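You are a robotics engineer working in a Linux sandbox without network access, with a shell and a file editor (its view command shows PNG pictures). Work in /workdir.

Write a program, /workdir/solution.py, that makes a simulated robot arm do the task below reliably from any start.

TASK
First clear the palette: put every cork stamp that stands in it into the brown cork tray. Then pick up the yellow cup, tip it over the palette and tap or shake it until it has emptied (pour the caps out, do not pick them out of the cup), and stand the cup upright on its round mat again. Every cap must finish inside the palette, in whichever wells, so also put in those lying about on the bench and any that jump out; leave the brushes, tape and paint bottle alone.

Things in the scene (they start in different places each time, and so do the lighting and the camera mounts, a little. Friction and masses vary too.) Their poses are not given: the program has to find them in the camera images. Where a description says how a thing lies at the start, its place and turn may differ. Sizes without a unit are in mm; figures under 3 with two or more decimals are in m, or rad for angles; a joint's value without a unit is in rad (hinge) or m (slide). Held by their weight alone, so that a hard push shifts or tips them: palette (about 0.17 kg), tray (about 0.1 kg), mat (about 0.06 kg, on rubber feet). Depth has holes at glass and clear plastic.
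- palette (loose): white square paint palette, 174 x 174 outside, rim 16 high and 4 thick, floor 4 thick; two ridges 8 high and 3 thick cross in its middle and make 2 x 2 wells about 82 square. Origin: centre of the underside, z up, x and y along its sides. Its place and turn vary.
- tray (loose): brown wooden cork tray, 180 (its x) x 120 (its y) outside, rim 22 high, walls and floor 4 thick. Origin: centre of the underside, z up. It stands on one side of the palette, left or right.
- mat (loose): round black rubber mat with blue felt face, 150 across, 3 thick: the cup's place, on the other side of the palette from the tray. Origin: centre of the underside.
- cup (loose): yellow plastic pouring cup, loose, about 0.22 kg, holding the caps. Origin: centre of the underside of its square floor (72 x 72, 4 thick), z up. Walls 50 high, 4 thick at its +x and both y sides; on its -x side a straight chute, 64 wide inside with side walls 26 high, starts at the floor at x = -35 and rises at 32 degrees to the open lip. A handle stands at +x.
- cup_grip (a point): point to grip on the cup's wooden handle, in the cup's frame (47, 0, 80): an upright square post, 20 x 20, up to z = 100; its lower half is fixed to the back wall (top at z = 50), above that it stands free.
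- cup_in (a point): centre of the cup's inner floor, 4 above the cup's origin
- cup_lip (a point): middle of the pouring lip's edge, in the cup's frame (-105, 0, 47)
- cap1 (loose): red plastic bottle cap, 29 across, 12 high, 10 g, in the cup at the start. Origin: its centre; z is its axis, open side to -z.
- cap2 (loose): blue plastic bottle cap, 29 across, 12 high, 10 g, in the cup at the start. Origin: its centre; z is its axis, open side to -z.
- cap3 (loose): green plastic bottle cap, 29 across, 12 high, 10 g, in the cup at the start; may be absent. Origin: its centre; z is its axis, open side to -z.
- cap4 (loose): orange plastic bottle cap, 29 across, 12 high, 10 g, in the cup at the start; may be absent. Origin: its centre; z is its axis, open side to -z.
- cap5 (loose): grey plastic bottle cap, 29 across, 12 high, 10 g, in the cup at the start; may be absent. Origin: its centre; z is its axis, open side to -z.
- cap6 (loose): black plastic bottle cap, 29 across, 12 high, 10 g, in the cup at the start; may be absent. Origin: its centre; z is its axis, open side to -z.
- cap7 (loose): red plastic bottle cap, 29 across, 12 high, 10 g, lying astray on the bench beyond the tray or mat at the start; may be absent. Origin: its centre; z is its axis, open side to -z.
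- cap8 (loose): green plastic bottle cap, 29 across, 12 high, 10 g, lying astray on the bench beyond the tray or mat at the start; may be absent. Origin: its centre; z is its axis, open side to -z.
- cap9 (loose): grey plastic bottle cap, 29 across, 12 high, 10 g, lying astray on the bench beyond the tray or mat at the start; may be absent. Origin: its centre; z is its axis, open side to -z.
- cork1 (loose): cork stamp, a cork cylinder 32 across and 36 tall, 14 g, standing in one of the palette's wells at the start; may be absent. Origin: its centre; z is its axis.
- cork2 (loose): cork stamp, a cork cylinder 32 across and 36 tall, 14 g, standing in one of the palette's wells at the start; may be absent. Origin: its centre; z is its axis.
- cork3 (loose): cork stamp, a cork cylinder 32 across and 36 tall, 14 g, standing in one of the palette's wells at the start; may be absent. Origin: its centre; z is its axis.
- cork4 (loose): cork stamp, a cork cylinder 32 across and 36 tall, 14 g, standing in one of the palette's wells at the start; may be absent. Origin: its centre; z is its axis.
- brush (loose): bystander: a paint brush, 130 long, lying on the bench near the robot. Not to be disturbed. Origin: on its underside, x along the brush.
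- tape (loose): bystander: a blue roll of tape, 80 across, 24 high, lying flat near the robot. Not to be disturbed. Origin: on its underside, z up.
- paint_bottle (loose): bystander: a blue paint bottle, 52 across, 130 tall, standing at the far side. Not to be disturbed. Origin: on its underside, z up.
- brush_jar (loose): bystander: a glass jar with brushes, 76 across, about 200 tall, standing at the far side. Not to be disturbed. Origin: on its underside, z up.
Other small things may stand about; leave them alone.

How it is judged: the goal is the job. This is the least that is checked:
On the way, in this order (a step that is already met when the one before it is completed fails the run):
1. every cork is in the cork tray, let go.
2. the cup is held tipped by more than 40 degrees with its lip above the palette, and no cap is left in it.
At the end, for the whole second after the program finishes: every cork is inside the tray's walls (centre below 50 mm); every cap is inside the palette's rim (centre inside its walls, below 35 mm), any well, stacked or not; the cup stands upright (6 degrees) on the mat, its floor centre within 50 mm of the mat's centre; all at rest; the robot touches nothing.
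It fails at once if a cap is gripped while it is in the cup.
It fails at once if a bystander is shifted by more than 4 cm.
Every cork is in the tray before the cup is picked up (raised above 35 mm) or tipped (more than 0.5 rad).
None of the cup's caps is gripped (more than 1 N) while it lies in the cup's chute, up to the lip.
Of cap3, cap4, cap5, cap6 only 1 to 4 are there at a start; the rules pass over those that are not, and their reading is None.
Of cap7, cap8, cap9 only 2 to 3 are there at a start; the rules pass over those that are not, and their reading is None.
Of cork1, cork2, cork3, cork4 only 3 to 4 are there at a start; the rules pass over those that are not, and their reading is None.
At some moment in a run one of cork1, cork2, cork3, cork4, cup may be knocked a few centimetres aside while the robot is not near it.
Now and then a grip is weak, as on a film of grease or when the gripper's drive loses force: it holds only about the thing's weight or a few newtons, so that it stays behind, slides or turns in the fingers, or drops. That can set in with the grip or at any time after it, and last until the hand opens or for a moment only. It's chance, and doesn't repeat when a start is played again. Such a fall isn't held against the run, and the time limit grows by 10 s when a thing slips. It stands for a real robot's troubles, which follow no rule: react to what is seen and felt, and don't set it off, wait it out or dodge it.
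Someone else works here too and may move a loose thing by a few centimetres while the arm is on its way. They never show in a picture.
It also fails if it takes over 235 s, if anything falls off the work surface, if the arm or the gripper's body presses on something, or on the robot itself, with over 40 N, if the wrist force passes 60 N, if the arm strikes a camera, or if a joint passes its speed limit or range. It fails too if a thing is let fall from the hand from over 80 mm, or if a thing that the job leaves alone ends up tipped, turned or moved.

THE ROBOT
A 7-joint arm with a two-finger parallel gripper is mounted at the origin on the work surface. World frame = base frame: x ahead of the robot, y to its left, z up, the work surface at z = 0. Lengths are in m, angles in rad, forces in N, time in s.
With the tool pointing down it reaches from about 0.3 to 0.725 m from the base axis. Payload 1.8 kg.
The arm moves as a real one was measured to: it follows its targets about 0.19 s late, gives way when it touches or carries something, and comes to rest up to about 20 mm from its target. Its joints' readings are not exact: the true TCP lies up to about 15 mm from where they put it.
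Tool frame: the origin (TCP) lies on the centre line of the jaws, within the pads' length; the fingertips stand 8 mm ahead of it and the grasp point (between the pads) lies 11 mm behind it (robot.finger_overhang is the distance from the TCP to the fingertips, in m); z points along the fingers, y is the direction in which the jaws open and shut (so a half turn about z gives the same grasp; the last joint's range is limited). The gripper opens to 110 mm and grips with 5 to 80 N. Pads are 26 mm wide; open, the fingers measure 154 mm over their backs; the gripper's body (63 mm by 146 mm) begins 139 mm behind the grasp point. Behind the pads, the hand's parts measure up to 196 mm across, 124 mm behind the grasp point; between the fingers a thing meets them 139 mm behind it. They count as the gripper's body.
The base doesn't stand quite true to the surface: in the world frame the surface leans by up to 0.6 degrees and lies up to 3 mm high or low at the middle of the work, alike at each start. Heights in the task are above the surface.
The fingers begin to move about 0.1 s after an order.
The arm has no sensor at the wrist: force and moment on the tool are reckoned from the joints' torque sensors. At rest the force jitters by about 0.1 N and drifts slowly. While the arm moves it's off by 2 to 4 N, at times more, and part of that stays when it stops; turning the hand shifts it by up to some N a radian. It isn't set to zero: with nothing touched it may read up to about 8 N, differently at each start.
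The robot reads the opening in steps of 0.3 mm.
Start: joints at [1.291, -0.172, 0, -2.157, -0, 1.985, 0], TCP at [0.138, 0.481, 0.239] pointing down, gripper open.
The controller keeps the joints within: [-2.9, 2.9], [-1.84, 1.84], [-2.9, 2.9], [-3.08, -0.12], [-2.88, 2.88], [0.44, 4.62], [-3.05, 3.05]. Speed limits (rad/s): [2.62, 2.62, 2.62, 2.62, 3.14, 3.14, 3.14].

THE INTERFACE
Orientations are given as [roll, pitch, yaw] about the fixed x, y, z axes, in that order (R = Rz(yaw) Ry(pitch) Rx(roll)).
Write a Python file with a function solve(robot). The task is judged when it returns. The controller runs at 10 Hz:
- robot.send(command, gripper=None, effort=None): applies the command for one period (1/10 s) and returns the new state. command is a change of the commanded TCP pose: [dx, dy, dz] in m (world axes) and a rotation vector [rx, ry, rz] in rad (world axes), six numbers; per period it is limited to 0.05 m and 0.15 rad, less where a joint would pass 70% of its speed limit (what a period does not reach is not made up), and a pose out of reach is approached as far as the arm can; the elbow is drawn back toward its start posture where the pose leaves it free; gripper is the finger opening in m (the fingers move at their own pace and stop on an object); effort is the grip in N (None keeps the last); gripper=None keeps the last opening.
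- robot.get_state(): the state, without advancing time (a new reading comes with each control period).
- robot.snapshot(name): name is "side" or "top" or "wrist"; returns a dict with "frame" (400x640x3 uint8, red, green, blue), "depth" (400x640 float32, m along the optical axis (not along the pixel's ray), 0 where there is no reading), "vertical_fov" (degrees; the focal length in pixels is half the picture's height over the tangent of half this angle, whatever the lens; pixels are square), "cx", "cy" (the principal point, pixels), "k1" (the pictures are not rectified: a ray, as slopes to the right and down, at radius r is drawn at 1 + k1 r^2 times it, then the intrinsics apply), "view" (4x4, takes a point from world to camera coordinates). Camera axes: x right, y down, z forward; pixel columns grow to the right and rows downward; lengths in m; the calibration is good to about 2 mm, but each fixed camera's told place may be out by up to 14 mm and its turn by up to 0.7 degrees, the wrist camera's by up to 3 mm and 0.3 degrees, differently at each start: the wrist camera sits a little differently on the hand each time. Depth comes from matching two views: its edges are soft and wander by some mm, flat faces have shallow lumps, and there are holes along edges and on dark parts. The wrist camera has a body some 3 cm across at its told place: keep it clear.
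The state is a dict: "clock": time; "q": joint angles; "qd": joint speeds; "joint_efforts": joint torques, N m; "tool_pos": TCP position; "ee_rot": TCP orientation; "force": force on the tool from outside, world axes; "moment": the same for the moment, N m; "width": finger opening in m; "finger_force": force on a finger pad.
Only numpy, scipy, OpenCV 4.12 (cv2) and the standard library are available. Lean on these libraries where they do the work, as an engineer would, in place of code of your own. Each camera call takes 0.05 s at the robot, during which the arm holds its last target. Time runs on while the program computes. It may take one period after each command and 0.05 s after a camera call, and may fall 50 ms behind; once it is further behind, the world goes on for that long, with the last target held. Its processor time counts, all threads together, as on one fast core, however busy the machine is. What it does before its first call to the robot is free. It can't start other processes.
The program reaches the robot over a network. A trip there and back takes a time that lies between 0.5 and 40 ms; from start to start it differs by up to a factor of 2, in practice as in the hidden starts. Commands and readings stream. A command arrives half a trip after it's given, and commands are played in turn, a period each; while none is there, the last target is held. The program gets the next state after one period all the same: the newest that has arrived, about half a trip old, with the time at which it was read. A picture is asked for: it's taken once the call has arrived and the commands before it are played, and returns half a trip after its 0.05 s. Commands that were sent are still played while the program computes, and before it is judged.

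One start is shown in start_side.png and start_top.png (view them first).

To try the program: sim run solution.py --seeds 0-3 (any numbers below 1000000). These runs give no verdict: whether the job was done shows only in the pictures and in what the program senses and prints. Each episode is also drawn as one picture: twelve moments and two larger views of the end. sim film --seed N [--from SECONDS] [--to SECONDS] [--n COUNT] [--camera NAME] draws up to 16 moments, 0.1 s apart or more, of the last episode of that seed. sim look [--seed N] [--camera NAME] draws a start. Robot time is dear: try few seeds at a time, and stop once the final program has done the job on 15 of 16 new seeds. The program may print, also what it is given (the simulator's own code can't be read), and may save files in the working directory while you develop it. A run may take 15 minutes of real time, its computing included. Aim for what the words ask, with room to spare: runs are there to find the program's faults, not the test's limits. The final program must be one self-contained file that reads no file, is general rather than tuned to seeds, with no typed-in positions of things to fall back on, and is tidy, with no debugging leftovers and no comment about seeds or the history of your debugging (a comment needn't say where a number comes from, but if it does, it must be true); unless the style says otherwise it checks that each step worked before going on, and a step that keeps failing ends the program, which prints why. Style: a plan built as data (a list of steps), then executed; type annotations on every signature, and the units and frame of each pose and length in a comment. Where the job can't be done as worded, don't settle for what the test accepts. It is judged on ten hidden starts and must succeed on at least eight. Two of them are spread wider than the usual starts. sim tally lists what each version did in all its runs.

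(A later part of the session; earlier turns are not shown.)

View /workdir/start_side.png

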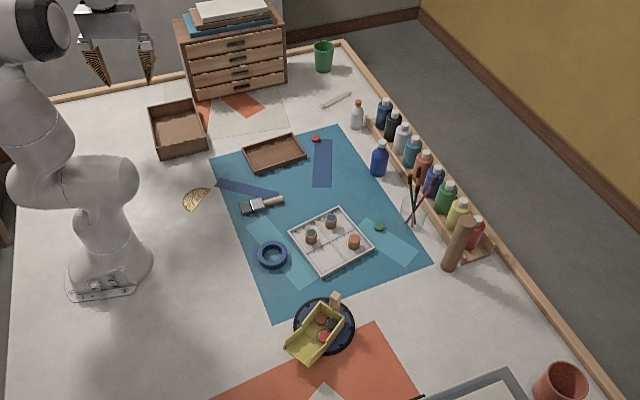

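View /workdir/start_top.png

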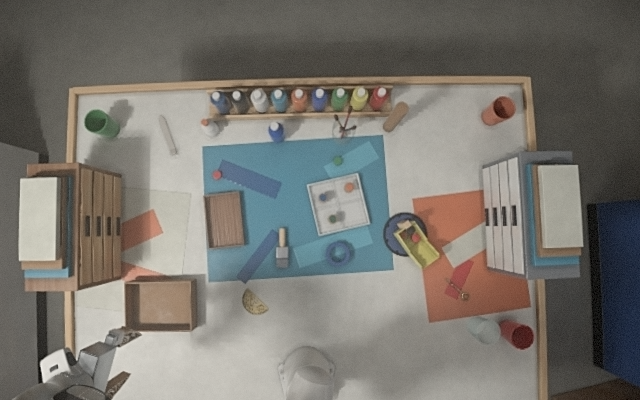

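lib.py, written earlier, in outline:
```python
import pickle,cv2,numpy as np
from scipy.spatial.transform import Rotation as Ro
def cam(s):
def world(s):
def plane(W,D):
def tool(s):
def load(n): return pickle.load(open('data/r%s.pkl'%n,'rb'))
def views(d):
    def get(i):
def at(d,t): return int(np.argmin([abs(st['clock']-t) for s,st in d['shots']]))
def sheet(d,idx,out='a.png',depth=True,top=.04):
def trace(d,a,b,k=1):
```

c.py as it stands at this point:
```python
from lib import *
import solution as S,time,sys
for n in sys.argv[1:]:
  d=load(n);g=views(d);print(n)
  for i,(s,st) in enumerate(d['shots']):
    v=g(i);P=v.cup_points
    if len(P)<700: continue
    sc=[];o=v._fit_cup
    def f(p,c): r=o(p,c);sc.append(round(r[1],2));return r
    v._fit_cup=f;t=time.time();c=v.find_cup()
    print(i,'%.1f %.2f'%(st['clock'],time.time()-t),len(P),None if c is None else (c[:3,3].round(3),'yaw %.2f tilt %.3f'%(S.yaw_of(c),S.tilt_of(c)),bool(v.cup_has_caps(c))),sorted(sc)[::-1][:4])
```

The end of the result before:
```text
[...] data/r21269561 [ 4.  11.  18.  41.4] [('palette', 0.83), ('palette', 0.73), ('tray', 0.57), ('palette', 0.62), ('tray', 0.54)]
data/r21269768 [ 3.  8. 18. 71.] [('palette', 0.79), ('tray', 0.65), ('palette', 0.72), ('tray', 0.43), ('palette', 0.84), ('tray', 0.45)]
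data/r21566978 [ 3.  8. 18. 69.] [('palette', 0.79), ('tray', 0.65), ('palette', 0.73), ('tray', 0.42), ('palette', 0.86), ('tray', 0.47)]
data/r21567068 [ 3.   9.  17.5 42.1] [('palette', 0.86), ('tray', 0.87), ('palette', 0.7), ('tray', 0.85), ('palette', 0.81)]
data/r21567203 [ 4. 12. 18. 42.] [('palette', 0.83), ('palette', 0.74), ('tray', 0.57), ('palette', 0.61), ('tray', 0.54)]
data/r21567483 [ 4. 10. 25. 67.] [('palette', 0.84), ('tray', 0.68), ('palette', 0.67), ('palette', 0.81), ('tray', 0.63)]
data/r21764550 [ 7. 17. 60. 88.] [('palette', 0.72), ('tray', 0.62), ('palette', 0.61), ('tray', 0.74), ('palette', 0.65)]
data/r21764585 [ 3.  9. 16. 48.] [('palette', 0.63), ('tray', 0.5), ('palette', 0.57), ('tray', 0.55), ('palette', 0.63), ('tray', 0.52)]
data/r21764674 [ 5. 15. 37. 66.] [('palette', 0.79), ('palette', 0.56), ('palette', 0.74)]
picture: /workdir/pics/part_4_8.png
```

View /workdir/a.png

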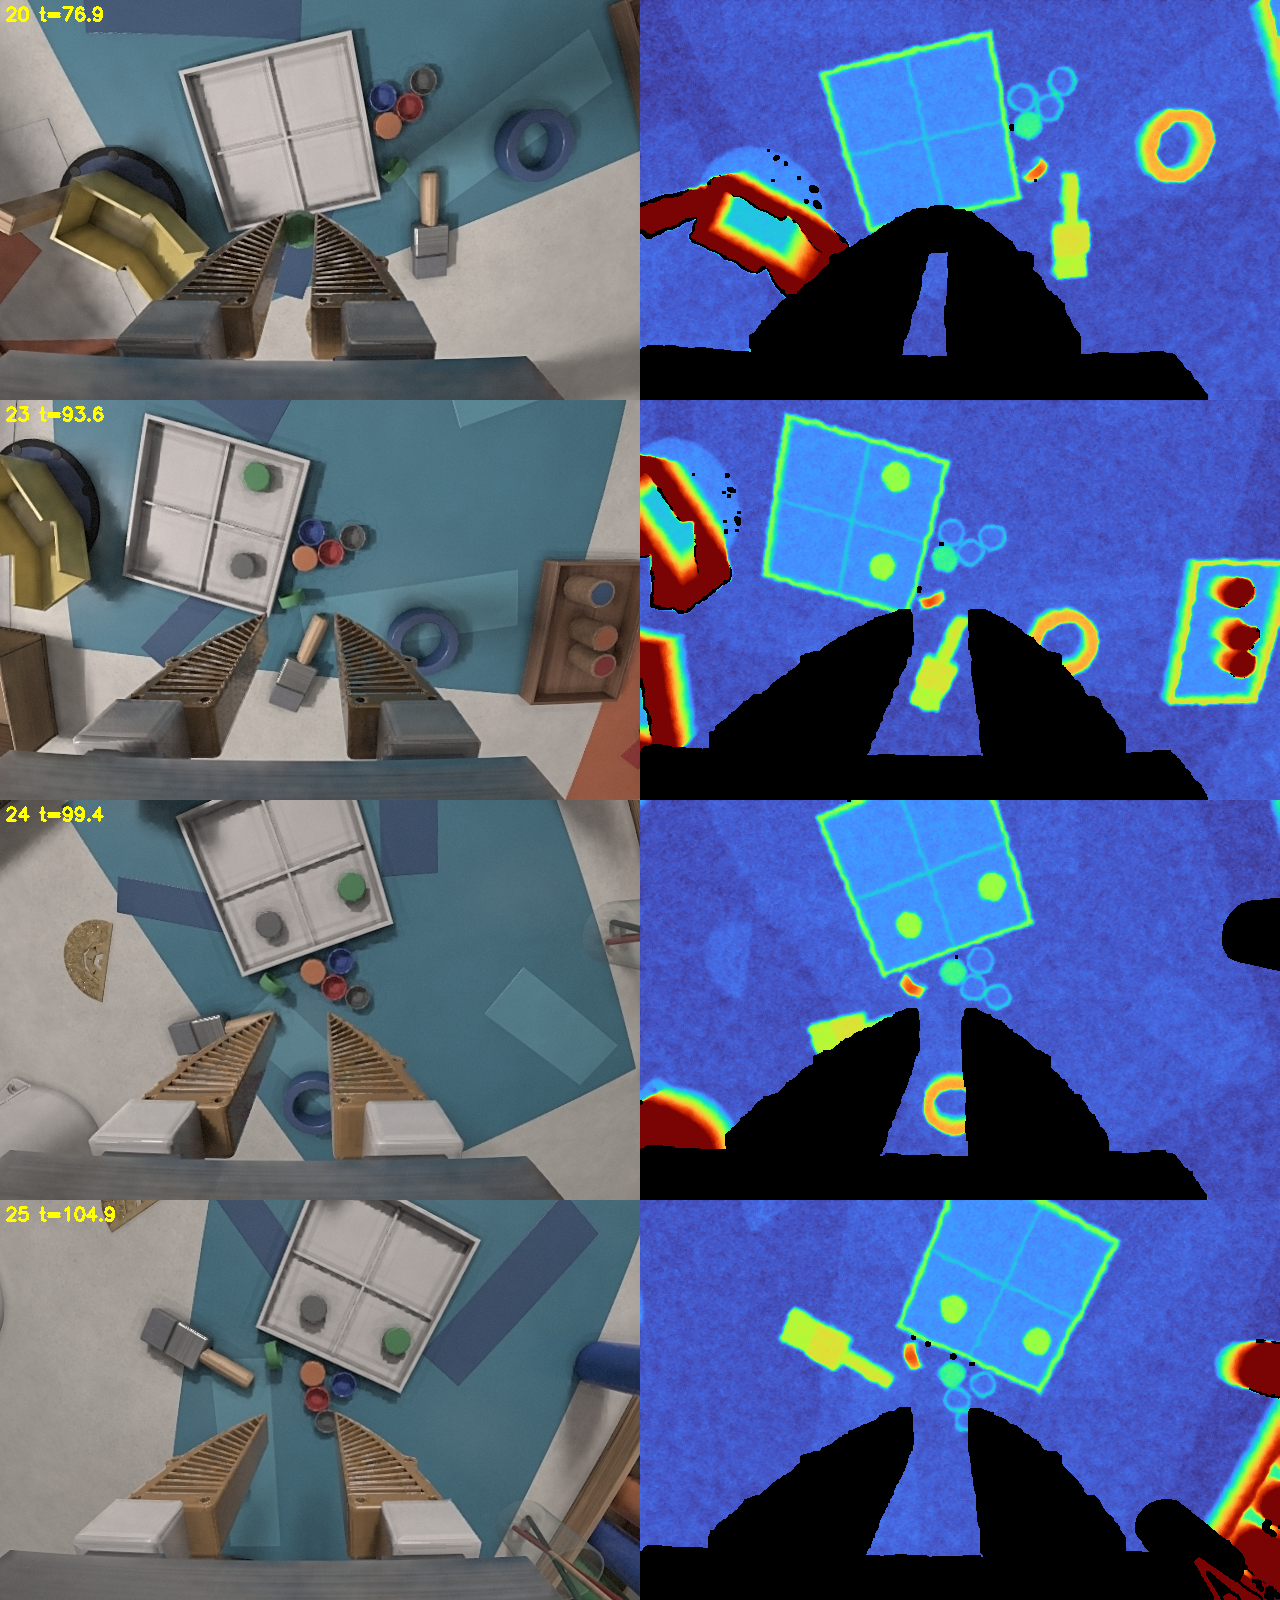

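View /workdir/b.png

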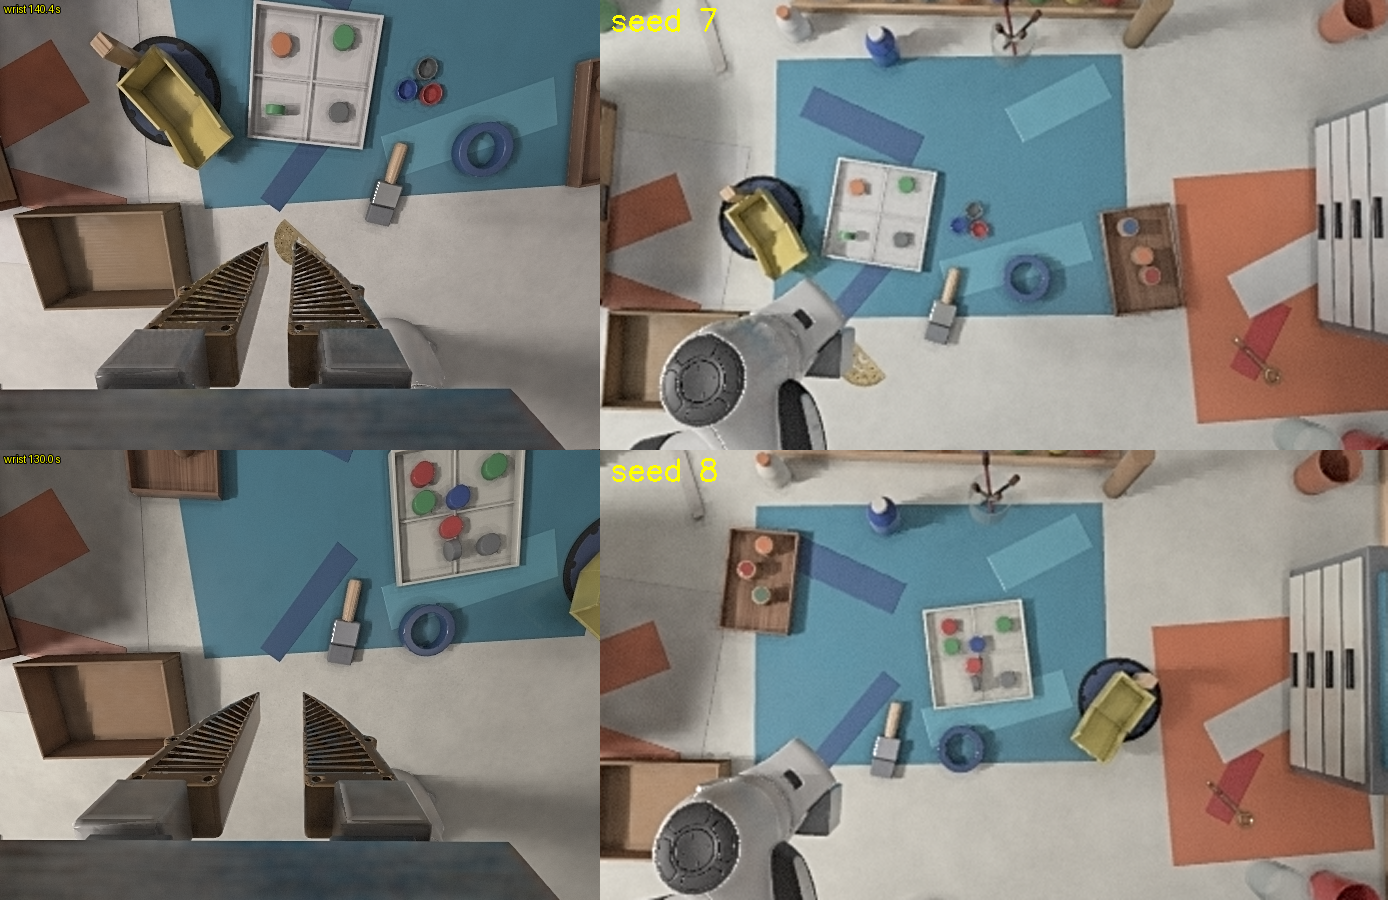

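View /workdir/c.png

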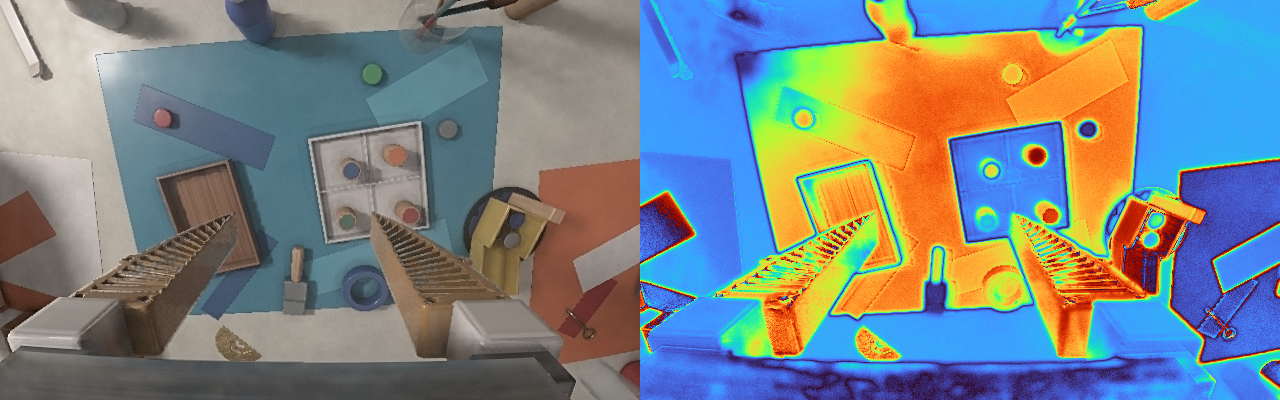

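```bash
cd /workdir; cat > c.py <<'E'
from lib import *
import solution as S,glob,time
from scipy import ndimage
def rings(v):
    H=v.height;D=cv2.dilate(H,np.ones((2,2))) if 0 else H
    ang=np.arange(16)*np.pi/8
    y,x=np.indices((21,21))-10;r=np.hypot(x,y)*.002;a=np.arctan2(y,x)
    secs=[]
    for k in range(8):
        K=((abs(r-.0135)<.0021)&(abs(S.wrap(a-k*np.pi/4))<np.pi/8+.01)).astype('f4');secs.append(cv2.filter2D(H,-1,K/K.sum()))
    secs=np.sort(secs,0);K=(r<.007).astype('f4');inn=cv2.filter2D(H,-1,K/K.sum())
    sc=np.where((secs[-2]<.014)&(inn<.009),secs[1]-inn,0)
    pk=np.argwhere((sc>.0008)&(sc==cv2.dilate(sc,S.disc(.012))))
    return [(S.cell_xy(p).round(3).tolist(),(1e3*np.array([sc[tuple(p)],secs[0][tuple(p)],secs[1][tuple(p)],secs[4][tuple(p)],secs[-1][tuple(p)],inn[tuple(p)]])).round(1).tolist()) for p in pk]
d=load(21764585);g=views(d)
for i in (20,23,24,30,31,32,33,34):
    print(i);[print('  ',x) for x in rings(g(i))]
I=[]
for i in (23,30,31,32,33,34):
    v=g(i);h=v.height[115:215,265:365];I.append(cv2.resize(cv2.applyColorMap(np.clip((h+.002)/.016*255,0,255).astype('u1'),cv2.COLORMAP_TURBO),None,fx=4,fy=4,interpolation=0))
cv2.imwrite('a.png',np.vstack([np.hstack(I[:3]),np.hstack(I[3:])]))
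for n in (21764674,21567483,21567068):
  d=load(n);g=views(d)
  for i in range(1,9):
    for x in rings(g(i)): print(n,i,x)
E
python3 c.py
```

View /workdir/a.png

View /workdir/pics/part_4_8.png

```text
20
   ([0.418, 0.052], [1.100000023841858, 0.20000000298023224, 3.700000047683716, 11.600000381469727, 26.700000762939453, 2.700000047683716])
   ([0.456, 0.32], [2.299999952316284, 1.2000000476837158, 2.299999952316284, 7.300000190734863, 8.199999809265137, 0.0])
   ([0.47, 0.004], [5.199999809265137, 4.400000095367432, 6.599999904632568, 7.199999809265137, 8.800000190734863, 1.399999976158142])
   ([0.474, 0.046], [3.299999952316284, 3.799999952316284, 5.699999809265137, 9.399999618530273, 11.5, 2.4000000953674316])
   ([0.486, 0.03], [4.400000095367432, 3.299999952316284, 5.900000095367432, 7.099999904632568, 7.699999809265137, 1.5])
   ([0.49, -0.016], [4.699999809265137, 4.900000095367432, 6.300000190734863, 7.800000190734863, 8.300000190734863, 1.600000023841858])
   ([0.49, 0.008], [1.100000023841858, -0.0, 2.799999952316284, 3.299999952316284, 6.800000190734863, 1.7000000476837158])
23
   ([0.15, 0.418], [3.0, 0.0, 3.9000000953674316, 5.099999904632568, 18.200000762939453, 1.0])
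   ([0.36, -0.372], [2.9000000953674316, 3.5, 6.599999904632568, 7.699999809265137, 18.100000381469727, 3.700000047683716])
   ([0.418, 0.296], [3.200000047683716, -0.0, 3.200000047683716, 5.800000190734863, 10.0, 0.0])
   ([0.434, -0.358], [2.0, 1.7000000476837158, 3.5999999046325684, 5.5, 7.800000190734863, 1.600000023841858])
   ([0.456, -0.336], [0.8999999761581421, 3.299999952316284, 4.599999904632568, 5.699999809265137, 18.799999237060547, 3.700000047683716])
   ([0.462, -0.324], [1.100000023841858, 3.799999952316284, 5.099999904632568, 5.599999904632568, 20.200000762939453, 3.9000000953674316])
   ([0.464, 0.004], [3.4000000953674316, 5.0, 5.0, 5.699999809265137, 7.199999809265137, 1.600000023841858])
   ([0.468, 0.044], [5.0, 2.5, 6.900000095367432, 8.899999618530273, 11.699999809265137, 1.899999976158142])
   ([0.468, 0.332], [1.5, 0.0, 1.5, 5.099999904632568, 28.100000381469727, 0.0])
   ([0.468, 0.35], [2.299999952316284, 0.0, 2.5999999046325684, 7.099999904632568, 21.700000762939453, 0.30000001192092896])
   ([0.478, -0.328], [5.400000095367432, 7.0, 7.099999904632568, 8.899999618530273, 27.0, 1.7000000476837158])
   ([0.48, 0.028], [3.0999999046325684, 3.799999952316284, 4.800000190734863, 5.0, 8.800000190734863, 1.7000000476837158])
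   ([0.484, -0.018], [3.4000000953674316, 4.900000095367432, 5.199999809265137, 5.900000095367432, 6.900000095367432, 1.7999999523162842])
   ([0.496, -0.272], [1.7000000476837158, 5.400000095367432, 7.199999809265137, 11.100000381469727, 39.0, 5.5])
   ([0.504, -0.322], [1.5, 3.0999999046325684, 5.400000095367432, 12.899999618530273, 14.699999809265137, 4.0])
   ([0.528, 0.122], [0.8999999761581421, 3.5, 4.0, 5.099999904632568, 11.199999809265137, 3.0999999046325684])
   ([0.548, 0.112], [1.600000023841858, 3.9000000953674316, 5.0, 9.600000381469727, 12.600000381469727, 3.4000000953674316])
24
   ([0.426, 0.038], [1.7999999523162842, 0.5, 2.4000000953674316, 3.799999952316284, 11.699999809265137, 0.6000000238418579])
   ([0.464, 0.0], [3.5999999046325684, 4.199999809265137, 5.699999809265137, 5.900000095367432, 7.099999904632568, 2.0999999046325684])
   ([0.47, 0.04], [2.9000000953674316, 2.299999952316284, 4.199999809265137, 6.599999904632568, 11.800000190734863, 1.399999976158142])
   ([0.486, -0.022], [3.4000000953674316, 4.5, 5.300000190734863, 6.699999809265137, 7.400000095367432, 1.7999999523162842])
   ([0.486, 0.026], [2.9000000953674316, 4.099999904632568, 4.699999809265137, 5.199999809265137, 6.0, 1.7999999523162842])
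   ([0.488, 0.002], [1.2999999523162842, 0.6000000238418579, 2.4000000953674316, 3.0999999046325684, 6.0, 1.0])
   ([0.544, 0.11], [1.5, 3.5, 5.0, 5.900000095367432, 14.899999618530273, 3.5])
30
   ([0.188, -0.072], [1.0, -0.699999988079071, -0.30000001192092896, -0.30000001192092896, 0.0, -1.2999999523162842])
   ([0.364, -0.37], [0.800000011920929, 4.0, 4.300000190734863, 6.800000190734863, 10.199999809265137, 3.5])
   ([0.374, -0.406], [1.2000000476837158, 1.100000023841858, 2.0999999046325684, 6.599999904632568, 17.600000381469727, 0.8999999761581421])
   ([0.384, -0.364], [3.4000000953674316, 2.5, 3.4000000953674316, 7.0, 15.800000190734863, 0.0])
   ([0.416, 0.362], [1.2000000476837158, 0.0, 1.600000023841858, 3.9000000953674316, 9.600000381469727, 0.4000000059604645])
   ([0.426, -0.36], [6.5, 5.900000095367432, 8.5, 10.100000381469727, 19.700000762939453, 1.899999976158142])
   ([0.432, -0.288], [1.2000000476837158, 4.400000095367432, 5.800000190734863, 8.600000381469727, 17.0, 4.599999904632568])
   ([0.434, 0.212], [1.0, 3.9000000953674316, 4.300000190734863, 8.5, 12.699999809265137, 3.4000000953674316])
   ([0.436, 0.378], [1.2000000476837158, 0.0, 1.2000000476837158, 4.699999809265137, 18.399999618530273, 0.0])
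   ([0.452, -0.296], [1.399999976158142, 4.400000095367432, 4.5, 6.199999809265137, 36.099998474121094, 3.0999999046325684])
   ([0.458, 0.398], [2.5, 0.4000000059604645, 3.4000000953674316, 5.300000190734863, 38.70000076293945, 0.8999999761581421])
   ([0.468, -0.33], [1.399999976158142, 0.0, 1.399999976158142, 2.799999952316284, 4.900000095367432, 0.0])
   ([0.468, -0.04], [3.0, 5.5, 5.599999904632568, 5.699999809265137, 6.699999809265137, 2.5])
   ([0.468, 0.096], [1.2000000476837158, 3.5999999046325684, 4.599999904632568, 5.099999904632568, 13.800000190734863, 3.5])
   ([0.474, -0.006], [3.200000047683716, 3.9000000953674316, 4.099999904632568, 4.800000190734863, 6.300000190734863, 1.0])
   ([0.484, -0.026], [1.600000023841858, 2.700000047683716, 4.099999904632568, 5.300000190734863, 6.099999904632568, 2.5])
   ([0.5, -0.03], [2.4000000953674316, 3.200000047683716, 4.599999904632568, 6.599999904632568, 8.100000381469727, 2.0999999046325684])
   ([0.506, -0.322], [2.299999952316284, 3.0, 6.300000190734863, 11.5, 16.200000762939453, 3.9000000953674316])
   ([0.554, 0.11], [1.0, 4.400000095367432, 4.900000095367432, 6.199999809265137, 13.899999618530273, 3.9000000953674316])
   ([0.556, 0.082], [0.800000011920929, 3.799999952316284, 4.699999809265137, 7.599999904632568, 14.899999618530273, 3.9000000953674316])
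   ([0.72, -0.048], [0.8999999761581421, -0.30000001192092896, 0.0, 0.10000000149011612, 0.20000000298023224, -0.800000011920929])
31
   ([0.214, -0.248], [0.8999999761581421, -0.8999999761581421, -0.30000001192092896, -0.20000000298023224, 0.0, -1.2000000476837158])
   ([0.28, 0.616], [1.5, 0.4000000059604645, 0.800000011920929, 2.0999999046325684, 9.600000381469727, -0.800000011920929])
   ([0.304, 0.586], [0.8999999761581421, 0.0, 0.5, 0.5, 1.399999976158142, -0.4000000059604645])
   ([0.304, 0.618], [3.200000047683716, -0.0, 3.200000047683716, 5.199999809265137, 12.199999809265137, 0.0])
   ([0.36, -0.364], [2.299999952316284, 0.0, 2.4000000953674316, 3.200000047683716, 5.800000190734863, 0.10000000149011612])
   ([0.368, -0.354], [2.5, 0.30000001192092896, 2.5, 3.5999999046325684, 14.600000381469727, 0.0])
   ([0.39, 0.584], [0.8999999761581421, -0.4000000059604645, -0.10000000149011612, 0.10000000149011612, 0.4000000059604645, -1.0])
   ([0.416, -0.358], [3.5, 0.0, 3.9000000953674316, 4.699999809265137, 6.400000095367432, 0.5])
   ([0.438, 0.208], [0.8999999761581421, 3.5, 4.900000095367432, 9.0, 16.700000762939453, 4.0])
   ([0.46, -0.326], [6.400000095367432, 5.5, 6.400000095367432, 9.5, 24.299999237060547, 0.0])
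   ([0.464, 0.164], [1.0, 3.0, 3.299999952316284, 3.5, 4.599999904632568, 2.299999952316284])
   ([0.502, 0.2], [0.800000011920929, 3.4000000953674316, 3.9000000953674316, 4.300000190734863, 13.100000381469727, 3.0999999046325684])
   ([0.512, -0.116], [0.800000011920929, -0.4000000059604645, -0.30000001192092896, -0.0, 0.30000001192092896, -1.100000023841858])
   ([0.512, -0.06], [0.800000011920929, 0.5, 0.699999988079071, 0.699999988079071, 1.100000023841858, -0.20000000298023224])
   ([0.528, 0.198], [1.0, 3.5999999046325684, 4.099999904632568, 7.099999904632568, 12.800000190734863, 3.0999999046325684])
   ([0.536, 0.058], [0.800000011920929, 3.299999952316284, 3.9000000953674316, 4.400000095367432, 6.599999904632568, 3.0])
   ([0.542, 0.112], [1.2999999523162842, 4.0, 5.099999904632568, 5.800000190734863, 10.399999618530273, 3.799999952316284])
   ([0.548, 0.076], [1.100000023841858, 3.0, 6.199999809265137, 8.899999618530273, 15.699999809265137, 5.0])
   ([0.566, -0.378], [0.800000011920929, -0.699999988079071, -0.30000001192092896, -0.10000000149011612, 0.20000000298023224, -1.100000023841858])
   ([0.608, 0.02], [0.800000011920929, 0.10000000149011612, 0.699999988079071, 0.800000011920929, 0.8999999761581421, -0.20000000298023224])
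   ([0.742, 0.462], [0.800000011920929, -0.6000000238418579, -0.20000000298023224, -0.20000000298023224, 2.5, -1.100000023841858])
32
   ([0.14, -0.496], [0.800000011920929, -0.30000001192092896, 0.699999988079071, 0.800000011920929, 1.2999999523162842, -0.10000000149011612])
   ([0.306, -0.358], [0.800000011920929, -0.6000000238418579, -0.30000001192092896, 0.0, 5.800000190734863, -1.100000023841858])
   ([0.402, 0.212], [1.899999976158142, 3.0999999046325684, 6.0, 10.300000190734863, 12.600000381469727, 4.099999904632568])
   ([0.438, 0.124], [1.0, 2.9000000953674316, 4.5, 5.0, 5.599999904632568, 3.5])
   ([0.45, -0.042], [2.9000000953674316, 4.0, 4.400000095367432, 5.300000190734863, 6.900000095367432, 1.5])
   ([0.452, -0.006], [3.299999952316284, 3.5, 4.599999904632568, 5.099999904632568, 6.400000095367432, 1.2000000476837158])
   ([0.452, 0.09], [0.800000011920929, 3.299999952316284, 3.9000000953674316, 4.400000095367432, 9.100000381469727, 3.0999999046325684])
   ([0.452, 0.25], [1.0, 0.4000000059604645, 0.800000011920929, 1.399999976158142, 2.0999999046325684, -0.10000000149011612])
   ([0.464, -0.026], [0.8999999761581421, 2.799999952316284, 3.4000000953674316, 4.300000190734863, 5.300000190734863, 2.4000000953674316])
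   ([0.466, -0.326], [0.8999999761581421, 3.9000000953674316, 4.099999904632568, 4.300000190734863, 28.600000381469727, 3.0999999046325684])
   ([0.474, -0.268], [1.100000023841858, 3.799999952316284, 4.900000095367432, 10.100000381469727, 13.800000190734863, 3.799999952316284])
   ([0.482, -0.032], [2.299999952316284, 3.700000047683716, 4.800000190734863, 5.800000190734863, 7.400000095367432, 2.5])
   ([0.502, 0.116], [0.8999999761581421, 3.700000047683716, 4.099999904632568, 4.699999809265137, 6.400000095367432, 3.200000047683716])
   ([0.532, 0.064], [1.2999999523162842, 4.0, 4.400000095367432, 6.699999809265137, 10.300000190734863, 3.0999999046325684])
   ([0.536, 0.11], [1.7999999523162842, 4.599999904632568, 6.0, 7.099999904632568, 11.899999618530273, 4.199999809265137])
   ([0.63, -0.182], [0.800000011920929, -0.0, 0.30000001192092896, 0.5, 0.6000000238418579, -0.5])
   ([0.68, -0.444], [0.800000011920929, -0.5, -0.20000000298023224, -0.10000000149011612, 0.10000000149011612, -1.100000023841858])
   ([0.766, 0.022], [0.800000011920929, -0.6000000238418579, -0.10000000149011612, 0.10000000149011612, 0.5, -0.8999999761581421])
33
   ([0.18, 0.246], [0.8999999761581421, -0.800000011920929, -0.4000000059604645, -0.20000000298023224, -0.0, -1.2999999523162842])
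   ([0.222, -0.246], [0.800000011920929, -0.5, -0.20000000298023224, -0.10000000149011612, 0.0, -1.100000023841858])
   ([0.238, 0.15], [0.8999999761581421, -0.10000000149011612, 0.20000000298023224, 0.4000000059604645, 0.5, -0.699999988079071])
   ([0.342, 0.328], [1.100000023841858, -0.800000011920929, -0.0, 0.30000001192092896, 3.0, -1.100000023841858])
   ([0.374, -0.374], [1.2000000476837158, 3.5999999046325684, 4.199999809265137, 4.599999904632568, 18.5, 3.0])
   ([0.406, 0.216], [0.8999999761581421, 3.5999999046325684, 4.199999809265137, 10.800000190734863, 13.0, 3.299999952316284])
   ([0.452, -0.04], [2.5, 2.799999952316284, 3.9000000953674316, 5.0, 6.5, 1.2999999523162842])
   ([0.458, -0.002], [2.5, 3.9000000953674316, 4.300000190734863, 5.300000190734863, 7.199999809265137, 1.7999999523162842])
   ([0.46, -0.394], [0.800000011920929, 0.5, 0.699999988079071, 0.800000011920929, 6.199999809265137, -0.20000000298023224])
   ([0.468, -0.022], [1.2000000476837158, 1.399999976158142, 2.9000000953674316, 3.9000000953674316, 5.800000190734863, 1.7000000476837158])
   ([0.476, -0.266], [0.8999999761581421, 4.400000095367432, 4.599999904632568, 13.5, 18.200000762939453, 3.700000047683716])
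   ([0.48, -0.512], [0.8999999761581421, -0.10000000149011612, -0.0, 0.30000001192092896, 0.6000000238418579, -0.8999999761581421])
   ([0.484, -0.028], [3.0999999046325684, 3.700000047683716, 4.400000095367432, 5.300000190734863, 6.900000095367432, 1.399999976158142])
   ([0.486, -0.276], [3.200000047683716, 3.4000000953674316, 8.399999618530273, 13.0, 35.70000076293945, 5.199999809265137])
   ([0.522, 0.204], [0.8999999761581421, 3.9000000953674316, 4.599999904632568, 9.399999618530273, 12.600000381469727, 3.700000047683716])
   ([0.54, 0.076], [2.0, 3.9000000953674316, 6.099999904632568, 10.100000381469727, 15.0, 4.099999904632568])
   ([0.54, 0.112], [1.2999999523162842, 4.0, 5.400000095367432, 6.099999904632568, 13.399999618530273, 4.099999904632568])
   ([0.542, 0.164], [0.800000011920929, 3.4000000953674316, 3.799999952316284, 4.0, 8.199999809265137, 2.9000000953674316])
34
   ([0.168, -0.014], [0.800000011920929, -0.8999999761581421, -0.4000000059604645, -0.20000000298023224, -0.10000000149011612, -1.2000000476837158])
   ([0.256, 0.052], [0.8999999761581421, -1.2999999523162842, -0.6000000238418579, -0.30000001192092896, 0.800000011920929, -1.600000023841858])
   ([0.28, 0.54], [1.7000000476837158, 0.0, 4.800000190734863, 6.400000095367432, 15.5, 3.0999999046325684])
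   ([0.284, 0.402], [4.099999904632568, 1.2999999523162842, 4.599999904632568, 4.800000190734863, 28.0, 0.5])
   ([0.284, 0.428], [3.4000000953674316, 1.2999999523162842, 4.699999809265137, 5.0, 28.5, 1.2999999523162842])
   ([0.284, 0.486], [2.4000000953674316, 0.0, 4.0, 4.599999904632568, 56.400001525878906, 1.600000023841858])
   ([0.286, 0.458], [1.100000023841858, -0.0, 1.600000023841858, 5.099999904632568, 28.299999237060547, 0.5])
   ([0.29, 0.116], [0.800000011920929, -0.6000000238418579, -0.4000000059604645, -0.20000000298023224, 0.20000000298023224, -1.2000000476837158])
   ([0.422, 0.37], [2.299999952316284, 0.0, 2.799999952316284, 3.200000047683716, 34.70000076293945, 0.5])
   ([0.456, 0.398], [1.0, 0.0, 1.5, 3.4000000953674316, 40.599998474121094, 0.5])
   ([0.458, -0.32], [1.600000023841858, 3.700000047683716, 5.300000190734863, 8.300000190734863, 20.100000381469727, 3.5999999046325684])
   ([0.464, -0.04], [3.5, 3.700000047683716, 4.900000095367432, 5.400000095367432, 6.699999809265137, 1.399999976158142])
   ([0.47, -0.08], [0.8999999761581421, 0.20000000298023224, 0.30000001192092896, 0.4000000059604645, 0.5, -0.699999988079071])
   ([0.47, -0.002], [3.200000047683716, 4.400000095367432, 4.699999809265137, 5.599999904632568, 7.0, 1.5])
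   ([0.478, -0.022], [1.2999999523162842, 2.200000047683716, 2.799999952316284, 3.299999952316284, 4.900000095367432, 1.5])
< truncated lines 133-290 >
...67432, 8.300000190734863, 27.399999618530273, 3.799999952316284])
21567483 2 ([0.24, 0.072], [0.8999999761581421, -1.2000000476837158, -0.6000000238418579, -0.5, 0.0, -1.5])
21567483 2 ([0.308, 0.618], [3.5999999046325684, -0.0, 3.5999999046325684, 5.800000190734863, 5.900000095367432, -0.0])
21567483 2 ([0.366, -0.62], [0.8999999761581421, 0.4000000059604645, 0.5, 0.5, 0.6000000238418579, -0.4000000059604645])
21567483 2 ([0.398, -0.322], [0.8999999761581421, -0.6000000238418579, -0.0, 0.10000000149011612, 1.399999976158142, -1.0])
21567483 2 ([0.466, -0.568], [0.800000011920929, -0.4000000059604645, -0.10000000149011612, -0.0, 0.30000001192092896, -0.8999999761581421])
21567483 2 ([0.514, 0.022], [0.8999999761581421, 0.0, 0.6000000238418579, 0.699999988079071, 1.0, -0.30000001192092896])
21567483 2 ([0.556, -0.122], [0.8999999761581421, 0.5, 0.6000000238418579, 0.8999999761581421, 5.0, -0.30000001192092896])
21567483 2 ([0.598, 0.008], [1.0, 3.5, 4.800000190734863, 7.300000190734863, 11.899999618530273, 3.700000047683716])
21567483 2 ([0.604, -0.14], [1.100000023841858, 4.099999904632568, 5.5, 9.199999809265137, 20.700000762939453, 4.400000095367432])
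21567483 2 ([0.632, 0.514], [0.800000011920929, -0.4000000059604645, -0.30000001192092896, -0.10000000149011612, 0.20000000298023224, -1.100000023841858])
21567483 2 ([0.644, -0.14], [2.0, 4.300000190734863, 5.699999809265137, 7.800000190734863, 13.100000381469727, 3.799999952316284])
21567483 2 ([0.688, 0.142], [0.800000011920929, 0.30000001192092896, 0.5, 0.6000000238418579, 1.100000023841858, -0.30000001192092896])
21567483 2 ([0.73, -0.146], [2.700000047683716, 3.9000000953674316, 6.300000190734863, 11.300000190734863, 13.5, 3.5999999046325684])
21567483 2 ([0.734, -0.064], [1.0, 4.5, 5.099999904632568, 6.199999809265137, 13.0, 4.099999904632568])
21567483 3 ([0.16, -0.114], [1.0, -0.699999988079071, -0.5, -0.30000001192092896, 0.0, -1.399999976158142])
21567483 3 ([0.272, -0.18], [0.8999999761581421, -1.2999999523162842, -0.800000011920929, -0.4000000059604645, -0.10000000149011612, -1.7999999523162842])
21567483 3 ([0.362, -0.162], [1.100000023841858, 0.20000000298023224, 0.4000000059604645, 0.8999999761581421, 15.800000190734863, -0.6000000238418579])
21567483 3 ([0.386, -0.318], [0.800000011920929, -0.5, -0.4000000059604645, -0.10000000149011612, 0.5, -1.2000000476837158])
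21567483 3 ([0.398, 0.336], [1.0, 1.5, 3.5, 10.699999809265137, 17.700000762939453, 2.5])
21567483 3 ([0.586, 0.008], [6.300000190734863, 3.4000000953674316, 10.0, 10.800000190734863, 16.299999237060547, 3.700000047683716])
21567483 3 ([0.634, -0.136], [1.7000000476837158, 4.599999904632568, 4.800000190734863, 6.699999809265137, 33.099998474121094, 3.200000047683716])
21567483 3 ([0.64, -0.082], [1.2999999523162842, 4.800000190734863, 5.300000190734863, 5.900000095367432, 11.100000381469727, 4.0])
21567483 3 ([0.69, -0.084], [1.0, 4.300000190734863, 4.5, 6.099999904632568, 14.100000381469727, 3.5])
21567483 3 ([0.696, -0.144], [1.0, 4.300000190734863, 4.400000095367432, 9.199999809265137, 36.79999923706055, 3.4000000953674316])
21567483 3 ([0.706, 0.004], [1.399999976158142, 3.5999999046325684, 6.199999809265137, 10.399999618530273, 15.899999618530273, 4.800000190734863])
21567483 3 ([0.732, -0.086], [1.899999976158142, 5.099999904632568, 6.800000190734863, 7.199999809265137, 11.0, 5.0])
21567483 3 ([0.732, -0.032], [2.0999999046325684, 3.5999999046325684, 6.800000190734863, 10.199999809265137, 28.700000762939453, 4.699999809265137])
21567483 3 ([0.736, -0.004], [3.299999952316284, 4.599999904632568, 6.699999809265137, 12.100000381469727, 13.699999809265137, 3.4000000953674316])
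21567483 3 ([0.762, 0.188], [0.8999999761581421, -0.30000001192092896, -0.10000000149011612, 0.0, 0.699999988079071, -1.0])
21567483 4 ([0.14, -0.496], [1.0, -0.699999988079071, 0.0, 0.10000000149011612, 0.800000011920929, -1.0])
21567483 4 ([0.34, 0.202], [0.8999999761581421, 0.20000000298023224, 0.5, 0.699999988079071, 5.599999904632568, -0.30000001192092896])
21567483 4 ([0.366, 0.244], [0.800000011920929, 3.799999952316284, 3.9000000953674316, 4.599999904632568, 5.199999809265137, 3.0999999046325684])
21567483 4 ([0.46, -0.376], [0.8999999761581421, -0.800000011920929, -0.4000000059604645, -0.30000001192092896, -0.10000000149011612, -1.2999999523162842])
21567483 4 ([0.516, 0.24], [0.8999999761581421, 3.299999952316284, 3.9000000953674316, 4.0, 15.399999618530273, 3.0])
21567483 5 ([0.592, 0.012], [3.0999999046325684, 6.300000190734863, 9.100000381469727, 11.5, 16.600000381469727, 6.0])
21567483 5 ([0.618, 0.228], [0.800000011920929, -0.30000001192092896, 0.0, 0.10000000149011612, 0.4000000059604645, -0.800000011920929])
21567483 5 ([0.64, -0.138], [1.2999999523162842, 3.700000047683716, 4.800000190734863, 6.099999904632568, 11.899999618530273, 3.5])
21567483 5 ([0.774, -0.246], [1.2000000476837158, 0.0, 1.2000000476837158, 1.899999976158142, 14.800000190734863, 0.0])
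21567483 7 ([0.396, -0.318], [0.8999999761581421, -0.6000000238418579, -0.10000000149011612, 0.10000000149011612, 0.800000011920929, -1.0])
21567483 7 ([0.596, 0.01], [3.5999999046325684, 4.400000095367432, 7.300000190734863, 10.600000381469727, 13.699999809265137, 3.700000047683716])
21567483 7 ([0.616, 0.014], [1.100000023841858, 3.700000047683716, 4.900000095367432, 10.199999809265137, 23.399999618530273, 3.9000000953674316])
21567483 7 ([0.722, 0.344], [1.0, -0.4000000059604645, -0.10000000149011612, 0.0, 0.10000000149011612, -1.100000023841858])
21567483 7 ([0.73, -0.144], [3.0999999046325684, 5.099999904632568, 6.800000190734863, 12.0, 14.0, 3.700000047683716])
21567483 8 ([0.27, 0.55], [1.7999999523162842, -0.0, 2.4000000953674316, 4.599999904632568, 24.299999237060547, 0.6000000238418579])
21567483 8 ([0.29, -0.074], [0.800000011920929, -0.30000001192092896, -0.20000000298023224, -0.0, 0.10000000149011612, -1.0])
21567483 8 ([0.294, 0.618], [0.8999999761581421, 0.20000000298023224, 0.800000011920929, 1.100000023841858, 33.79999923706055, -0.10000000149011612])
21567483 8 ([0.394, -0.142], [1.0, 0.0, 1.2999999523162842, 6.099999904632568, 22.799999237060547, 0.30000001192092896])
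21567483 8 ([0.532, 0.29], [3.0, 3.700000047683716, 6.800000190734863, 9.399999618530273, 29.899999618530273, 3.799999952316284])
21567068 1 ([0.196, 0.366], [2.299999952316284, 1.600000023841858, 3.5, 5.0, 5.5, 1.2000000476837158])
21567068 1 ([0.222, 0.366], [4.099999904632568, 3.5, 4.599999904632568, 4.900000095367432, 38.599998474121094, 0.5])
21567068 1 ([0.244, -0.36], [0.800000011920929, -0.8999999761581421, -0.30000001192092896, 0.30000001192092896, 9.600000381469727, -1.100000023841858])
21567068 1 ([0.274, -0.368], [0.800000011920929, -1.0, -0.5, -0.10000000149011612, 5.800000190734863, -1.2999999523162842])
21567068 1 ([0.328, -0.372], [1.100000023841858, -0.8999999761581421, -0.5, -0.5, -0.30000001192092896, -1.600000023841858])
21567068 1 ([0.412, -0.072], [0.8999999761581421, 0.4000000059604645, 0.8999999761581421, 3.200000047683716, 15.100000381469727, 0.0])
21567068 1 ([0.556, 0.034], [0.8999999761581421, 3.799999952316284, 4.099999904632568, 4.800000190734863, 30.399999618530273, 3.200000047683716])
21567068 1 ([0.558, -0.028], [1.600000023841858, 3.799999952316284, 4.699999809265137, 5.5, 12.300000190734863, 3.0999999046325684])
21567068 1 ([0.572, 0.496], [0.8999999761581421, 0.0, 0.10000000149011612, 0.30000001192092896, 0.5, -0.800000011920929])
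21567068 1 ([0.586, 0.056], [1.100000023841858, 4.699999809265137, 5.099999904632568, 6.0, 23.200000762939453, 4.0])
21567068 1 ([0.59, 0.112], [0.8999999761581421, 2.9000000953674316, 3.700000047683716, 4.099999904632568, 5.300000190734863, 2.799999952316284])
21567068 1 ([0.606, -0.018], [2.5, 3.0, 3.5999999046325684, 7.699999809265137, 28.0, 1.0])
21567068 1 ([0.636, -0.028], [1.899999976158142, 4.0, 5.400000095367432, 6.099999904632568, 12.199999809265137, 3.5])
21567068 1 ([0.644, 0.01], [0.800000011920929, 3.299999952316284, 3.799999952316284, 10.5, 14.5, 2.9000000953674316])
21567068 2 ([0.232, -0.164], [0.8999999761581421, -0.8999999761581421, -0.5, -0.30000001192092896, 0.0, -1.399999976158142])
21567068 2 ([0.308, 0.618], [1.100000023841858, 0.0, 1.100000023841858, 7.699999809265137, 9.399999618530273, 0.0])
21567068 2 ([0.35, 0.084], [0.800000011920929, 0.30000001192092896, 0.699999988079071, 1.2999999523162842, 9.5, -0.10000000149011612])
21567068 2 ([0.384, -0.326], [1.0, -0.30000001192092896, -0.20000000298023224, -0.10000000149011612, 0.10000000149011612, -1.2999999523162842])
21567068 2 ([0.388, 0.592], [0.8999999761581421, -0.0, 0.0, 0.30000001192092896, 0.8999999761581421, -0.8999999761581421])
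21567068 2 ([0.41, -0.426], [1.2000000476837158, -0.5, -0.10000000149011612, 0.20000000298023224, 0.699999988079071, -1.2999999523162842])
21567068 2 ([0.416, 0.54], [0.800000011920929, -0.20000000298023224, 0.10000000149011612, 0.20000000298023224, 0.30000001192092896, -0.699999988079071])
21567068 2 ([0.484, -0.562], [0.8999999761581421, -0.0, 0.0, 0.10000000149011612, 0.699999988079071, -0.8999999761581421])
21567068 2 ([0.488, -0.258], [0.800000011920929, -0.4000000059604645, -0.0, 0.0, 0.6000000238418579, -0.8999999761581421])
21567068 2 ([0.5, -0.008], [0.8999999761581421, 3.5999999046325684, 4.0, 4.099999904632568, 4.800000190734863, 3.0999999046325684])
21567068 2 ([0.504, -0.354], [5.400000095367432, 0.0, 6.0, 11.399999618530273, 16.0, 0.6000000238418579])
21567068 2 ([0.542, -0.408], [3.5999999046325684, 0.0, 3.5999999046325684, 10.600000381469727, 17.399999618530273, 0.0])
21567068 2 ([0.544, -0.408], [3.5999999046325684, 0.0, 3.5999999046325684, 7.199999809265137, 16.700000762939453, 0.0])
21567068 2 ([0.546, 0.032], [0.8999999761581421, 3.5, 4.699999809265137, 5.199999809265137, 15.5, 3.799999952316284])
21567068 2 ([0.574, -0.002], [1.0, 3.5999999046325684, 4.199999809265137, 4.800000190734863, 13.399999618530273, 3.0999999046325684])
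21567068 2 ([0.576, 0.056], [1.0, 3.799999952316284, 5.099999904632568, 5.5, 24.5, 4.099999904632568])
21567068 2 ([0.618, -0.332], [0.8999999761581421, -0.30000001192092896, -0.20000000298023224, -0.20000000298023224, 0.0, -1.100000023841858])
21567068 2 ([0.618, 0.524], [0.800000011920929, -0.30000001192092896, -0.30000001192092896, -0.20000000298023224, 0.0, -1.100000023841858])
21567068 2 ([0.64, 0.108], [0.8999999761581421, 3.700000047683716, 4.5, 7.699999809265137, 12.5, 3.5999999046325684])
21567068 2 ([0.67, -0.1], [0.800000011920929, 0.699999988079071, 0.8999999761581421, 1.0, 1.5, 0.10000000149011612])
21567068 3 ([0.184, -0.272], [1.0, -0.8999999761581421, -0.4000000059604645, -0.10000000149011612, 0.20000000298023224, -1.399999976158142])
21567068 3 ([0.192, -0.606], [0.8999999761581421, 0.30000001192092896, 0.5, 0.699999988079071, 0.8999999761581421, -0.30000001192092896])
21567068 3 ([0.292, -0.57], [1.0, 0.4000000059604645, 0.6000000238418579, 0.800000011920929, 1.0, -0.4000000059604645])
21567068 3 ([0.3, -0.486], [0.800000011920929, -0.20000000298023224, 0.20000000298023224, 0.30000001192092896, 0.800000011920929, -0.6000000238418579])
21567068 3 ([0.374, -0.432], [0.800000011920929, -0.20000000298023224, 0.0, 0.30000001192092896, 0.5, -0.800000011920929])
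21567068 3 ([0.456, -0.408], [2.0999999046325684, -0.0, 2.0999999046325684, 3.0, 12.899999618530273, 0.0])
21567068 3 ([0.484, 0.034], [0.800000011920929, 3.5999999046325684, 4.599999904632568, 5.199999809265137, 9.5, 3.700000047683716])
21567068 3 ([0.486, -0.436], [1.600000023841858, 0.4000000059604645, 3.0, 4.5, 44.20000076293945, 1.399999976158142])
21567068 3 ([0.506, -0.462], [1.7999999523162842, 0.5, 3.200000047683716, 4.300000190734863, 35.79999923706055, 1.399999976158142])
21567068 3 ([0.518, 0.038], [4.099999904632568, 3.700000047683716, 4.800000190734863, 8.5, 17.100000381469727, 0.699999988079071])
21567068 3 ([0.522, -0.48], [0.8999999761581421, 2.0999999046325684, 3.5, 4.800000190734863, 20.399999618530273, 2.5999999046325684])
21567068 3 ([0.546, -0.42], [0.8999999761581421, 7.5, 8.399999618530273, 9.800000190734863, 30.100000381469727, 7.599999904632568])
21567068 3 ([0.564, 0.024], [1.2000000476837158, 3.5, 4.800000190734863, 5.099999904632568, 5.699999809265137, 3.5])
21567068 3 ([0.568, 0.058], [0.8999999761581421, 3.5999999046325684, 4.400000095367432, 5.099999904632568, 39.20000076293945, 3.5])
21567068 3 ([0.588, 0.048], [1.600000023841858, 4.0, 6.199999809265137, 8.5, 37.5, 4.5])
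21567068 3 ([0.626, 0.056], [1.100000023841858, 2.9000000953674316, 3.799999952316284, 3.9000000953674316, 10.300000190734863, 2.5999999046325684])
21567068 3 ([0.628, 0.024], [2.5, 3.4000000953674316, 6.199999809265137, 7.699999809265137, 13.699999809265137, 3.700000047683716])
21567068 3 ([0.694, -0.11], [0.800000011920929, 0.30000001192092896, 0.800000011920929, 1.100000023841858, 7.900000095367432, 0.0])
21567068 3 ([0.716, -0.13], [0.800000011920929, -0.0, 0.4000000059604645, 0.5, 1.0, -0.4000000059604645])
21567068 3 ([0.796, 0.14], [0.8999999761581421, -1.0, -0.4000000059604645, -0.20000000298023224, 1.5, -1.2999999523162842])
21567068 3 ([0.826, 0.142], [0.8999999761581421, -0.6000000238418579, -0.0, 0.0, 3.5, -0.8999999761581421])
21567068 4 ([0.552, 0.038], [1.899999976158142, 5.199999809265137, 5.5, 5.900000095367432, 17.5, 3.5999999046325684])
21567068 4 ([0.616, 0.108], [1.7999999523162842, 3.5, 3.700000047683716, 4.800000190734863, 10.899999618530273, 1.899999976158142])
21567068 4 ([0.64, 0.034], [1.2999999523162842, 4.599999904632568, 5.199999809265137, 7.699999809265137, 13.800000190734863, 3.9000000953674316])
21567068 5 ([0.586, 0.06], [1.0, 3.5999999046325684, 4.699999809265137, 6.400000095367432, 17.899999618530273, 3.700000047683716])
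21567068 5 ([0.592, 0.112], [0.8999999761581421, 3.0999999046325684, 4.099999904632568, 5.699999809265137, 13.300000190734863, 3.299999952316284])
21567068 5 ([0.622, 0.05], [2.9000000953674316, 3.9000000953674316, 5.5, 7.5, 17.899999618530273, 2.5999999046325684])
21567068 5 ([0.646, 0.06], [1.2000000476837158, 3.700000047683716, 4.900000095367432, 6.599999904632568, 10.699999809265137, 3.700000047683716])
21567068 6 ([0.54, 0.384], [2.9000000953674316, 0.0, 2.9000000953674316, 4.300000190734863, 8.0, 0.0])
21567068 6 ([0.556, 0.386], [2.5, 0.0, 3.5999999046325684, 5.400000095367432, 11.699999809265137, 1.100000023841858])
21567068 6 ([0.578, 0.118], [1.399999976158142, 3.700000047683716, 5.099999904632568, 9.600000381469727, 18.100000381469727, 3.700000047683716])
21567068 6 ([0.582, 0.332], [1.100000023841858, 3.5999999046325684, 4.5, 5.5, 16.200000762939453, 3.4000000953674316])
21567068 6 ([0.638, 0.11], [2.4000000953674316, 3.700000047683716, 6.099999904632568, 7.5, 20.0, 3.700000047683716])
21567068 7 ([0.376, -0.06], [1.0, 0.0, 1.0, 3.0, 16.600000381469727, 0.0])
21567068 8 ([0.58, 0.33], [1.2000000476837158, 3.700000047683716, 4.699999809265137, 6.699999809265137, 15.699999809265137, 3.5])
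```

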